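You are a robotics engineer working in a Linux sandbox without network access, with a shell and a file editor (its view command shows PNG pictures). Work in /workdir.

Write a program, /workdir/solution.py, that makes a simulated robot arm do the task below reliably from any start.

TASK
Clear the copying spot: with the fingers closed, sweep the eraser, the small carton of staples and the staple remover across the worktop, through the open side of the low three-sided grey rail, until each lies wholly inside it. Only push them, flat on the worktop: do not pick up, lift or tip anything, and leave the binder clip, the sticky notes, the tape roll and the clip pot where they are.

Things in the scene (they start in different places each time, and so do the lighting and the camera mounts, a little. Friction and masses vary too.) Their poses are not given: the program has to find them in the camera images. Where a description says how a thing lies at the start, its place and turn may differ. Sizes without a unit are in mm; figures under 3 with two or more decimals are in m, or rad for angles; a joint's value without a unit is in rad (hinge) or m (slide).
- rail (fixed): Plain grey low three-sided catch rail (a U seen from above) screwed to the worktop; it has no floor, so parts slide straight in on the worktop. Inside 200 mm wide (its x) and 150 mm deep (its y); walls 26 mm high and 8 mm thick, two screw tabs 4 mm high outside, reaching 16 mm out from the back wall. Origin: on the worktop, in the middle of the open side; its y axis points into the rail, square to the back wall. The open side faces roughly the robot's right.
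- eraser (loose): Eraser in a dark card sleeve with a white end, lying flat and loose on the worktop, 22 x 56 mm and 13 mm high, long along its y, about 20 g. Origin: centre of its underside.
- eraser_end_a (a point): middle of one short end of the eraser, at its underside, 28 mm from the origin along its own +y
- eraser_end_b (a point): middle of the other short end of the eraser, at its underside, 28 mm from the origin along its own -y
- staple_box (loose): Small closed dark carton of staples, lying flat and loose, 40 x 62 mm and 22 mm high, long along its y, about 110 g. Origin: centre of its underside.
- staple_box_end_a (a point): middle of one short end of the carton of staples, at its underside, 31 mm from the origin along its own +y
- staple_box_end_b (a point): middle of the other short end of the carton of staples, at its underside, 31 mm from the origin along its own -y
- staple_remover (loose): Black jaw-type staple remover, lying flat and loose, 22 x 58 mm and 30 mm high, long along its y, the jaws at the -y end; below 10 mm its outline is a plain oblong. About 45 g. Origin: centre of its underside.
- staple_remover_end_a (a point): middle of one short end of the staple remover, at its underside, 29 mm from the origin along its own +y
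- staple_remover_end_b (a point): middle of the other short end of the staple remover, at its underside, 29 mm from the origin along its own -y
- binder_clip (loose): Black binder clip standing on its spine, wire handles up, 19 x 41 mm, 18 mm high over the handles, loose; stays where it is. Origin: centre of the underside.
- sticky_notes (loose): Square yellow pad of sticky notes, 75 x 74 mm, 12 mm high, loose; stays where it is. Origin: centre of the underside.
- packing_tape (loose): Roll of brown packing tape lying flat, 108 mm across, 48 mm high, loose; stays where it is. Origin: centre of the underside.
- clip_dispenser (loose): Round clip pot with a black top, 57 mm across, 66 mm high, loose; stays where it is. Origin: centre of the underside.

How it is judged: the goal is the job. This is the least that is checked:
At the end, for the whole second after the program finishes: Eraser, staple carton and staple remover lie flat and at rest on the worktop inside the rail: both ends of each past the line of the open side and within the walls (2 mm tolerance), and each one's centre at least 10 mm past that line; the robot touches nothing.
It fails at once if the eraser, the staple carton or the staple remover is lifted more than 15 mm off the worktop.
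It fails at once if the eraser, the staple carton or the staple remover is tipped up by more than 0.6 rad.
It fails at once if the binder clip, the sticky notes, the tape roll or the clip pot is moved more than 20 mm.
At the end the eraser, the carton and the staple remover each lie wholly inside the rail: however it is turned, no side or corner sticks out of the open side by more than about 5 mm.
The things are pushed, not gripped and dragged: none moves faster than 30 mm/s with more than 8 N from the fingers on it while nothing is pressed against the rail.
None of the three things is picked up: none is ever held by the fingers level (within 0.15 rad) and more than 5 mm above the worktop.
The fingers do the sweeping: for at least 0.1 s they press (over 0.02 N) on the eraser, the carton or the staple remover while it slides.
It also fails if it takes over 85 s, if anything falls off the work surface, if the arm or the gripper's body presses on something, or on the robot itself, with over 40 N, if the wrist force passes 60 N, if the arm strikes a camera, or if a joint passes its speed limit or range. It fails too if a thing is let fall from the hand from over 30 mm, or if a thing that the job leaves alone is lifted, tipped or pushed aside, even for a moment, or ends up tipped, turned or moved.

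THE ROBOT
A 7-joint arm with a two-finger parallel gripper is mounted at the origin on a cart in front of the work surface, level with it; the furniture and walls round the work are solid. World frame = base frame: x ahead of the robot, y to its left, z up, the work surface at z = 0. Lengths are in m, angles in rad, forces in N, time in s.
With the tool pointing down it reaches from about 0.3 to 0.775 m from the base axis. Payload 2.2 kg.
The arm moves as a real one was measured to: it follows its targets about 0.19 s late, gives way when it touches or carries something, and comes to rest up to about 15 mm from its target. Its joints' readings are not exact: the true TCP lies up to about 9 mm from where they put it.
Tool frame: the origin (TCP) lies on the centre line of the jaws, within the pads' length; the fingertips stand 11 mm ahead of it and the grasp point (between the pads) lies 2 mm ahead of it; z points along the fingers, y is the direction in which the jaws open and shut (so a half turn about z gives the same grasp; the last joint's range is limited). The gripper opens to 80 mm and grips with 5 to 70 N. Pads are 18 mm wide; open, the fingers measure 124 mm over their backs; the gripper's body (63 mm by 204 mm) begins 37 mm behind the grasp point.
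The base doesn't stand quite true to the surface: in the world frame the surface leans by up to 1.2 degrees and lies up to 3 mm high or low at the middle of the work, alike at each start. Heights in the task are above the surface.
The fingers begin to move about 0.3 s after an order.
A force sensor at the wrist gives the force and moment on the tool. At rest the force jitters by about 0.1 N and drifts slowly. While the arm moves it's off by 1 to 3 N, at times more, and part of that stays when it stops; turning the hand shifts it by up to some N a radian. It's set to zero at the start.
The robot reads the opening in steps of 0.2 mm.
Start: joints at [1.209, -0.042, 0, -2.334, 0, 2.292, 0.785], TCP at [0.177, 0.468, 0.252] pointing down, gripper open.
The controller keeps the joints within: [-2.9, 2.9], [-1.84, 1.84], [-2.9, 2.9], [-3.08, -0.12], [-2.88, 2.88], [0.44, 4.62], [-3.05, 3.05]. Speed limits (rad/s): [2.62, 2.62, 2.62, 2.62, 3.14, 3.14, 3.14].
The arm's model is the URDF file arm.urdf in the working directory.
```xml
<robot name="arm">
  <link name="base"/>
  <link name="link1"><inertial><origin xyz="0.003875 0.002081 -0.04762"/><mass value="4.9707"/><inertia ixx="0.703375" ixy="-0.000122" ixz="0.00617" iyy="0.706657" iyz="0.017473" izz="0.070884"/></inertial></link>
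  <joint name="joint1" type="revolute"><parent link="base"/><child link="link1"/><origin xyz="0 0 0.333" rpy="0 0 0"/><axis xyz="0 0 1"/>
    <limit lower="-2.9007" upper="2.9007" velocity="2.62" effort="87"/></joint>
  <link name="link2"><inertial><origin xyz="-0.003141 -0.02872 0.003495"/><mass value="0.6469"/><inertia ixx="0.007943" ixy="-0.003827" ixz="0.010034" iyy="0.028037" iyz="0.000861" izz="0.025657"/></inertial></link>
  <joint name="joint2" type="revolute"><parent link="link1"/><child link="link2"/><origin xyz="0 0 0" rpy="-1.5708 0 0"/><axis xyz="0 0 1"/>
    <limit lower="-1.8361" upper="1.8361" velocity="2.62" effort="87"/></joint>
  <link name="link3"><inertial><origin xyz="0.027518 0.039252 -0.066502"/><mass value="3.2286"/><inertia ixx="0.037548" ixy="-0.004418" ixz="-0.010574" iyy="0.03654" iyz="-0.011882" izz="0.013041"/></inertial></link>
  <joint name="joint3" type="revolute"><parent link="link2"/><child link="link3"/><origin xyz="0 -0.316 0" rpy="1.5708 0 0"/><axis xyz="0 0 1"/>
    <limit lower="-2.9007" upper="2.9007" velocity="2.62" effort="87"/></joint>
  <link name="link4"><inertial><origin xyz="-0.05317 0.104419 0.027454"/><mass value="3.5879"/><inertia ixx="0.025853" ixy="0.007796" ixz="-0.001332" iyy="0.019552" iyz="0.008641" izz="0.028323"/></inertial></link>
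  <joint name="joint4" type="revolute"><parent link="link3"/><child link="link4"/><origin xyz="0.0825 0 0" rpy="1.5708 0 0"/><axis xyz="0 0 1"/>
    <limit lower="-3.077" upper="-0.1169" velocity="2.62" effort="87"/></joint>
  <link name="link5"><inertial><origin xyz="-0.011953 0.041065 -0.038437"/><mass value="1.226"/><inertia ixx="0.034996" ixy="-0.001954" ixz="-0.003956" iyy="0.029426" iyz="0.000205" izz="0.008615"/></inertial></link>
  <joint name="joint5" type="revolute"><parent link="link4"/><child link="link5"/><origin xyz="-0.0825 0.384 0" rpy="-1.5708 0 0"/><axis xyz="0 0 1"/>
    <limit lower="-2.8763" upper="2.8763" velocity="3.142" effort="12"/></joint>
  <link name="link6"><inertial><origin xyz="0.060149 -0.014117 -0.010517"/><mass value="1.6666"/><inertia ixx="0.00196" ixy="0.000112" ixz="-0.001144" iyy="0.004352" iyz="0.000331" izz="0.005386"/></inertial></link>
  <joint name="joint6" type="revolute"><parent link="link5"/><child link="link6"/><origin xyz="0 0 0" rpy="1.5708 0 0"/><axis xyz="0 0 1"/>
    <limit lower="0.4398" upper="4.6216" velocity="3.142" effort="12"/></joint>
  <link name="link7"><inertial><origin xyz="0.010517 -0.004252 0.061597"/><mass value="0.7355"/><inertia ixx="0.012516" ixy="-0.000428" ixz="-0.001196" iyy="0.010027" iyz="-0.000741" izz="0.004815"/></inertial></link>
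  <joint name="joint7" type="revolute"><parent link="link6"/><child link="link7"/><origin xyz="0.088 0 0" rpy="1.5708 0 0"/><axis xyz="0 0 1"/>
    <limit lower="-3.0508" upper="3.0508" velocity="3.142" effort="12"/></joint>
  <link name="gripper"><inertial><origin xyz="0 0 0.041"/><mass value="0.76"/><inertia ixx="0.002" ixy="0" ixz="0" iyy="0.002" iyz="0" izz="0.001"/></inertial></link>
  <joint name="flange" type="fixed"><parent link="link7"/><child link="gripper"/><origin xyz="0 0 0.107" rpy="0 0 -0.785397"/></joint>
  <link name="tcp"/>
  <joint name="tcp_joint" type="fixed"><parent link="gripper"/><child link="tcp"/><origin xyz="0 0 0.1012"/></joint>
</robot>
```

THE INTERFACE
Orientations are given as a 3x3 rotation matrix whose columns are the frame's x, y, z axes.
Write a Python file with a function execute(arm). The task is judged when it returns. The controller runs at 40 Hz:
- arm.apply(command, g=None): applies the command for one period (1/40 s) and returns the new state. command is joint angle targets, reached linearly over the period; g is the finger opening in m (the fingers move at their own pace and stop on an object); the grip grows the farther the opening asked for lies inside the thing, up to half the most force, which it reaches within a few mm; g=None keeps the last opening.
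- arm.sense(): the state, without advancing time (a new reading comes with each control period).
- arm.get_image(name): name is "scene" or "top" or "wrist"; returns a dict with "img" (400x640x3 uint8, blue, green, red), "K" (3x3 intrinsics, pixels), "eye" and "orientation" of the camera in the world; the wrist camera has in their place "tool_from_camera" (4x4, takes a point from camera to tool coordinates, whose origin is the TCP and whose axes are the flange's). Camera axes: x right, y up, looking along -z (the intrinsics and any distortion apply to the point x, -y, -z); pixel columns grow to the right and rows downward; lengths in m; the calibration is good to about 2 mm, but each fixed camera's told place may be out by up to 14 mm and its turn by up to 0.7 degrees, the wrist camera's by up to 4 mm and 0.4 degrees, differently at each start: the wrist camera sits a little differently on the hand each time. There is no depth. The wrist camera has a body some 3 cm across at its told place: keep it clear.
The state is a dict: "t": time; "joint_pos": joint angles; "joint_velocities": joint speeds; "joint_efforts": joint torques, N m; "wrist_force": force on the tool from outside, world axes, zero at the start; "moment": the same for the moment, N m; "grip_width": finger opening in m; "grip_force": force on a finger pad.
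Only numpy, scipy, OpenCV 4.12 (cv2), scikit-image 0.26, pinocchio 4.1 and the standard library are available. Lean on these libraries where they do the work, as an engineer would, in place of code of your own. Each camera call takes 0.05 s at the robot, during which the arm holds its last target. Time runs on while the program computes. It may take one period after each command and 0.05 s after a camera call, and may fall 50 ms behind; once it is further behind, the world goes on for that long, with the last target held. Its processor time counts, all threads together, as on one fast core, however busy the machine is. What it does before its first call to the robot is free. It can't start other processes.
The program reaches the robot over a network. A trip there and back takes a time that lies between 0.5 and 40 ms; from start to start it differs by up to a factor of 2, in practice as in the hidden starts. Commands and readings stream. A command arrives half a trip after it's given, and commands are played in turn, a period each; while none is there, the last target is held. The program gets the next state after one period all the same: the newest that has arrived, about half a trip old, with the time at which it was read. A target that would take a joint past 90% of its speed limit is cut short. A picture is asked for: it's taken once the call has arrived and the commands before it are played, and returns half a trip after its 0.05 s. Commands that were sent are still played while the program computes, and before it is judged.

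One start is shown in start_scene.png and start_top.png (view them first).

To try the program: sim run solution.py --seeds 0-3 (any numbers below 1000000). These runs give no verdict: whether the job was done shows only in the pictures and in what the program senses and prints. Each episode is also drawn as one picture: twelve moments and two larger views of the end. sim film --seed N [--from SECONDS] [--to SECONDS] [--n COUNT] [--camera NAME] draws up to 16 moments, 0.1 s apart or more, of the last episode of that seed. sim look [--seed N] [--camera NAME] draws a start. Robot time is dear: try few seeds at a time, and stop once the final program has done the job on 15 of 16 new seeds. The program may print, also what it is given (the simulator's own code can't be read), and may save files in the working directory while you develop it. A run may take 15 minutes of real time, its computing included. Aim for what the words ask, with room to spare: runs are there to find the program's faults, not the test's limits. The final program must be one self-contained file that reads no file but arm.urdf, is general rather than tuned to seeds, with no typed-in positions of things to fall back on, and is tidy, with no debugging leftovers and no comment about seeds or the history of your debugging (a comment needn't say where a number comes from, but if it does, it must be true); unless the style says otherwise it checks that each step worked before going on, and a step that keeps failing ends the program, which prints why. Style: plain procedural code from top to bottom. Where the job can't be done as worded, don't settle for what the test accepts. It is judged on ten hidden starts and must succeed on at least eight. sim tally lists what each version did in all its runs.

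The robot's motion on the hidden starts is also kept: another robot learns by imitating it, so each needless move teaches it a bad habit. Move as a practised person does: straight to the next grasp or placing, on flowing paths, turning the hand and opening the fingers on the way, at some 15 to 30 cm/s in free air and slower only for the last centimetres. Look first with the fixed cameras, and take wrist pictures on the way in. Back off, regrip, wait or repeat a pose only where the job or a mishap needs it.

```bash
cd /workdir; ls -la; sim --help; cat arm.urdf | head -50; nproc
```

View /workdir/start_scene.png

View /workdir/start_top.png

```text
total 648
drwxr-xr-x  3 agent agent   4096 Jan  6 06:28 .
drwxr-xr-x 23 root  root    4096 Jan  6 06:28 ..
-rw-r--r--  1 agent agent   3568 Jan  1  1970 arm.urdf
drwxr-xr-x  2 agent agent   4096 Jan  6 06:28 pics
-rw-r--r--  1 agent agent 247482 Jan  1  1970 start_scene.png
-rw-r--r--  1 agent agent 396882 Jan  1  1970 start_top.png
usage: sim [-h] {run,look,film,tally} ...

positional arguments:
  {run,look,film,tally}

options:
  -h, --help            show this help message and exit
<robot name="arm">
  <link name="base"/>
  <link name="link1"><inertial><origin xyz="0.003875 0.002081 -0.04762"/><mass value="4.9707"/><inertia ixx="0.703375" ixy="-0.000122" ixz="0.00617" iyy="0.706657" iyz="0.017473" izz="0.070884"/></inertial></link>
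  <joint name="joint1" type="revolute"><parent link="base"/><child link="link1"/><origin xyz="0 0 0.333" rpy="0 0 0"/><axis xyz="0 0 1"/>
    <limit lower="-2.9007" upper="2.9007" velocity="2.62" effort="87"/></joint>
  <link name="link2"><inertial><origin xyz="-0.003141 -0.02872 0.003495"/><mass value="0.6469"/><inertia ixx="0.007943" ixy="-0.003827" ixz="0.010034" iyy="0.028037" iyz="0.000861" izz="0.025657"/></inertial></link>
  <joint name="joint2" type="revolute"><parent link="link1"/><child link="link2"/><origin xyz="0 0 0" rpy="-1.5708 0 0"/><axis xyz="0 0 1"/>
    <limit lower="-1.8361" upper="1.8361" velocity="2.62" effort="87"/></joint>
  <link name="link3"><inertial><origin xyz="0.027518 0.039252 -0.066502"/><mass value="3.2286"/><inertia ixx="0.037548" ixy="-0.004418" ixz="-0.010574" iyy="0.03654" iyz="-0.011882" izz="0.013041"/></inertial></link>
  <joint name="joint3" type="revolute"><parent link="link2"/><child link="link3"/><origin xyz="0 -0.316 0" rpy="1.5708 0 0"/><axis xyz="0 0 1"/>
    <limit lower="-2.9007" upper="2.9007" velocity="2.62" effort="87"/></joint>
  <link name="link4"><inertial><origin xyz="-0.05317 0.104419 0.027454"/><mass value="3.5879"/><inertia ixx="0.025853" ixy="0.007796" ixz="-0.001332" iyy="0.019552" iyz="0.008641" izz="0.028323"/></inertial></link>
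  <joint name="joint4" type="revolute"><parent link="link3"/><child link="link4"/><origin xyz="0.0825 0 0" rpy="1.5708 0 0"/><axis xyz="0 0 1"/>
    <limit lower="-3.077" upper="-0.1169" velocity="2.62" effort="87"/></joint>
  <link name="link5"><inertial><origin xyz="-0.011953 0.041065 -0.038437"/><mass value="1.226"/><inertia ixx="0.034996" ixy="-0.001954" ixz="-0.003956" iyy="0.029426" iyz="0.000205" izz="0.008615"/></inertial></link>
  <joint name="joint5" type="revolute"><parent link="link4"/><child link="link5"/><origin xyz="-0.0825 0.384 0" rpy="-1.5708 0 0"/><axis xyz="0 0 1"/>
    <limit lower="-2.8763" upper="2.8763" velocity="3.142" effort="12"/></joint>
  <link name="link6"><inertial><origin xyz="0.060149 -0.014117 -0.010517"/><mass value="1.6666"/><inertia ixx="0.00196" ixy="0.000112" ixz="-0.001144" iyy="0.004352" iyz="0.000331" izz="0.005386"/></inertial></link>
  <joint name="joint6" type="revolute"><parent link="link5"/><child link="link6"/><origin xyz="0 0 0" rpy="1.5708 0 0"/><axis xyz="0 0 1"/>
    <limit lower="0.4398" upper="4.6216" velocity="3.142" effort="12"/></joint>
  <link name="link7"><inertial><origin xyz="0.010517 -0.004252 0.061597"/><mass value="0.7355"/><inertia ixx="0.012516" ixy="-0.000428" ixz="-0.001196" iyy="0.010027" iyz="-0.000741" izz="0.004815"/></inertial></link>
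  <joint name="joint7" type="revolute"><parent link="link6"/><child link="link7"/><origin xyz="0.088 0 0" rpy="1.5708 0 0"/><axis xyz="0 0 1"/>
    <limit lower="-3.0508" upper="3.0508" velocity="3.142" effort="12"/></joint>
  <link name="gripper"><inertial><origin xyz="0 0 0.041"/><mass value="0.76"/><inertia ixx="0.002" ixy="0" ixz="0" iyy="0.002" iyz="0" izz="0.001"/></inertial></link>
  <joint name="flange" type="fixed"><parent link="link7"/><child link="gripper"/><origin xyz="0 0 0.107" rpy="0 0 -0.785397"/></joint>
  <link name="tcp"/>
  <joint name="tcp_joint" type="fixed"><parent link="gripper"/><child link="tcp"/><origin xyz="0 0 0.1012"/></joint>
</robot>4
```

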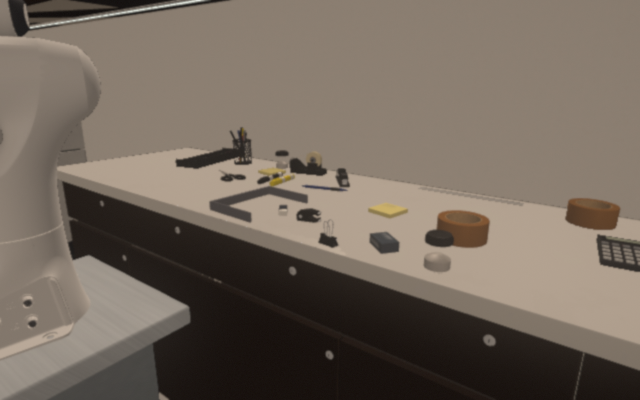

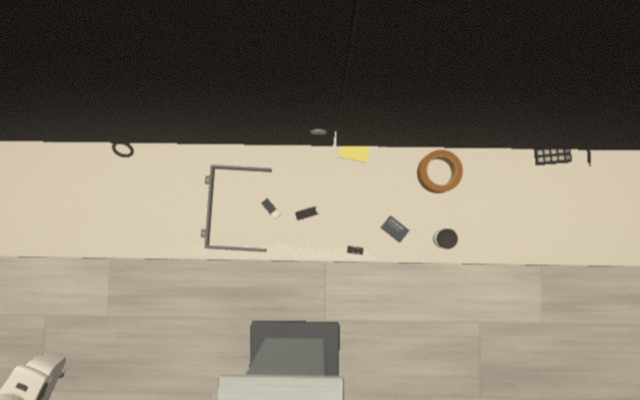

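```bash
cd /workdir; for c in run look film tally; do sim $c --help; done; ls pics; for s in 1 2 3; do sim look --seed $s --camera top; done; sim look --seed 1 --camera wrist; ls pics
```

```text
usage: sim run [-h] [--seeds SEEDS] [--film] program

positional arguments:
  program

options:
  -h, --help     show this help message and exit
  --seeds SEEDS
  --film
usage: sim look [-h] [--seed SEED] [--camera CAMERA]

options:
  -h, --help       show this help message and exit
  --seed SEED
  --camera CAMERA
usage: sim film [-h] [--seed SEED] [--from START] [--to STOP] [--n N]
                [--camera CAMERA]

options:
  -h, --help       show this help message and exit
  --seed SEED
  --from START
  --to STOP
  --n N
  --camera CAMERA
usage: sim tally [-h] [program]

positional arguments:
  program

options:
  -h, --help  show this help message and exit
picture: /workdir/pics/look_1.png
picture: /workdir/pics/look_2.png
picture: /workdir/pics/look_3.png
picture: /workdir/pics/look_4.png
look_1.png
look_2.png
look_3.png
look_4.png
```

View /workdir/pics/look_1.png

View /workdir/pics/look_2.png

View /workdir/pics/look_3.png

View /workdir/pics/look_4.png

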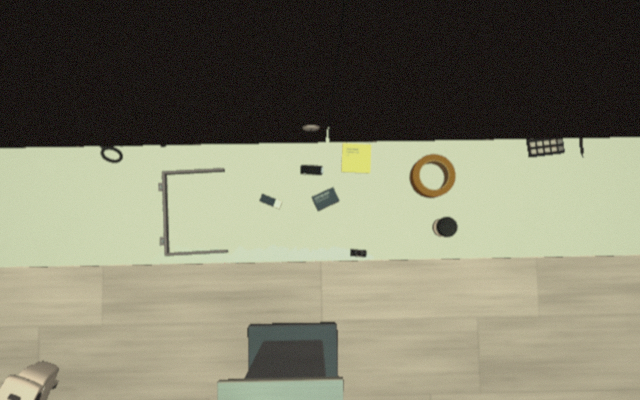

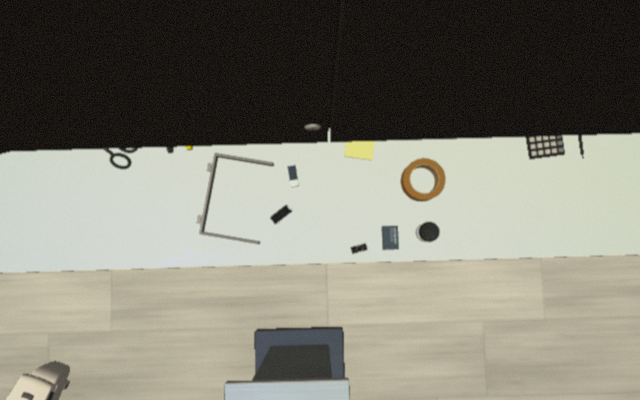

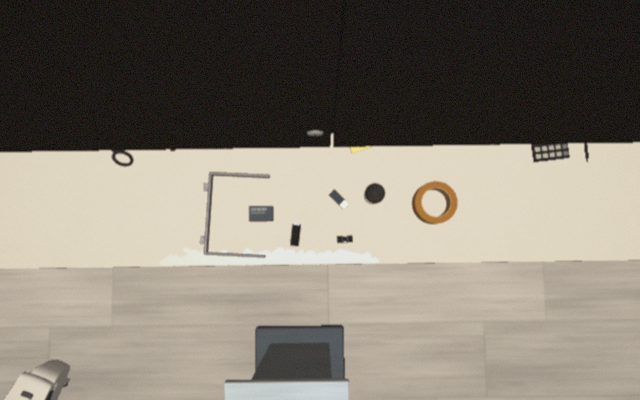

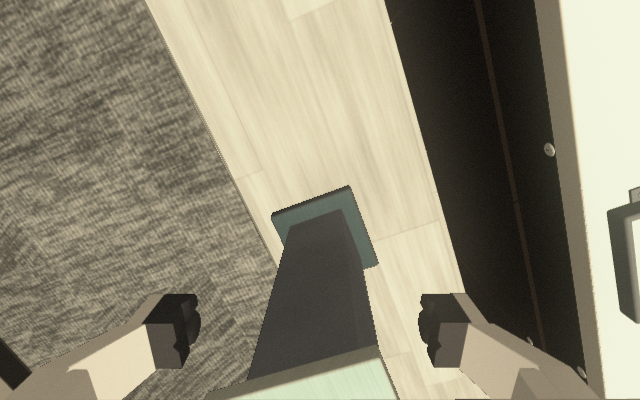

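```bash
cd /workdir; mkdir -p data; cat > cap.py <<'E'
import numpy as np, pickle, glob
def execute(arm):
    d={n:arm.get_image(n) for n in ("scene","top","wrist")}
    d['s']=arm.sense()
    k=len(glob.glob('data/cap*.pkl'))
    pickle.dump(d,open(f'data/cap{k}.pkl','wb'))
    np.set_printoptions(precision=4,suppress=True)
    for n in ("scene","top","wrist"):
        print(n,{a:b for a,b in d[n].items() if a!='img'})
    print(d['s'])
E
sim run cap.py --seeds 0-0; ls data pics
```

```bash
cd /workdir; for s in 4 5 6 7 8 9 10 11 12 13 14 15; do sim look --seed $s --camera top; done; sim look --seed 1; sim look --seed 1 --camera foo
```

```text
seed 0: ran (1.55 s)
  peaks (forces smoothed over 0.04 s; joint_speed as a share of its limit): {'wrist_N': 0.04, 'joint_speed': 0.0}
  printed:
    scene {'K': array([[410.1096,   0.    , 325.6307],
           [  0.    , 410.1096, 195.6294],
           [  0.    ,   0.    ,   1.    ]]), 'eye': array([-0.1912, -0.6823,  0.3287]), 'orientation': array([[ 0.5737,  0.2431, -0.7822],
           [-0.8189,  0.1485, -0.5545],
           [-0.0186,  0.9586,  0.2842]])}
    top {'K': array([[519.9494,   0.    , 317.592 ],
           [  0.    , 519.9494, 199.0531],
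           [  0.    ,   0.    ,   1.    ]]), 'eye': array([ 0.4897, -0.0539,  1.3442]), 'orientation': array([[-0.0031,  0.9939, -0.11  ],
           [-0.9998, -0.0011,  0.0186],
           [ 0.0183,  0.1101,  0.9938]])}
    wrist {'K': array([[304.8877,   0.    , 320.3721],
           [  0.    , 304.8877, 201.2892],
           [  0.    ,   0.    ,   1.    ]]), 'tool_from_camera': array([[ 0.    ,  0.9427,  0.3337,  0.0713],
           [ 1.    ,  0.0004, -0.0011,  0.0021],
           [-0.0012,  0.3337, -0.9427, -0.0814],
           [ 0.    ,  0.    ,  0.    ,  1.    ]])}
    {'t': 0.2333, 'joint_pos': array([ 1.2089, -0.0426, -0.001 , -2.3336, -0.    ,  2.2925,  0.7854]), 'joint_velocities': array([ 0.0018,  0.0005, -0.0006,  0.001 ,  0.0032, -0.0017,  0.0026]), 'joint_efforts': array([  0.479 , -26.1868,   0.4881,  20.6605,   0.4752,   2.2434,
            -0.0771]), 'wrist_force': array([-0.03  , -0.0391,  0.044 ]), 'moment': array([-0.0063, -0.0042, -0.003 ]), 'grip_force': 0.0, 'grip_width': 0.080522}
1 run
data:
cap0.pkl

pics:
look_1.png
look_2.png
look_3.png
look_4.png
```

```text
picture: /workdir/pics/look_5.png
picture: /workdir/pics/look_6.png
picture: /workdir/pics/look_7.png
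picture: /workdir/pics/look_8.png
picture: /workdir/pics/look_9.png
picture: /workdir/pics/look_10.png
picture: /workdir/pics/look_11.png
picture: /workdir/pics/look_12.png
picture: /workdir/pics/look_13.png
picture: /workdir/pics/look_14.png
picture: /workdir/pics/look_15.png
picture: /workdir/pics/look_16.png
picture: /workdir/pics/look_17.png
refused: cameras: scene, top, wrist
```

```bash
cd /workdir; python3 -c "
import cv2,numpy as np
ims=[cv2.resize(cv2.imread(f'pics/look_{i}.png')[120:280,130:490],None,fx=1.6,fy=1.6,interpolation=cv2.INTER_CUBIC) for i in range(5,17)]
cv2.imwrite('m.png',np.vstack([np.hstack(ims[i:i+3]) for i in range(0,12,3)]))
"
```

View /workdir/m.png

View /workdir/pics/look_17.png

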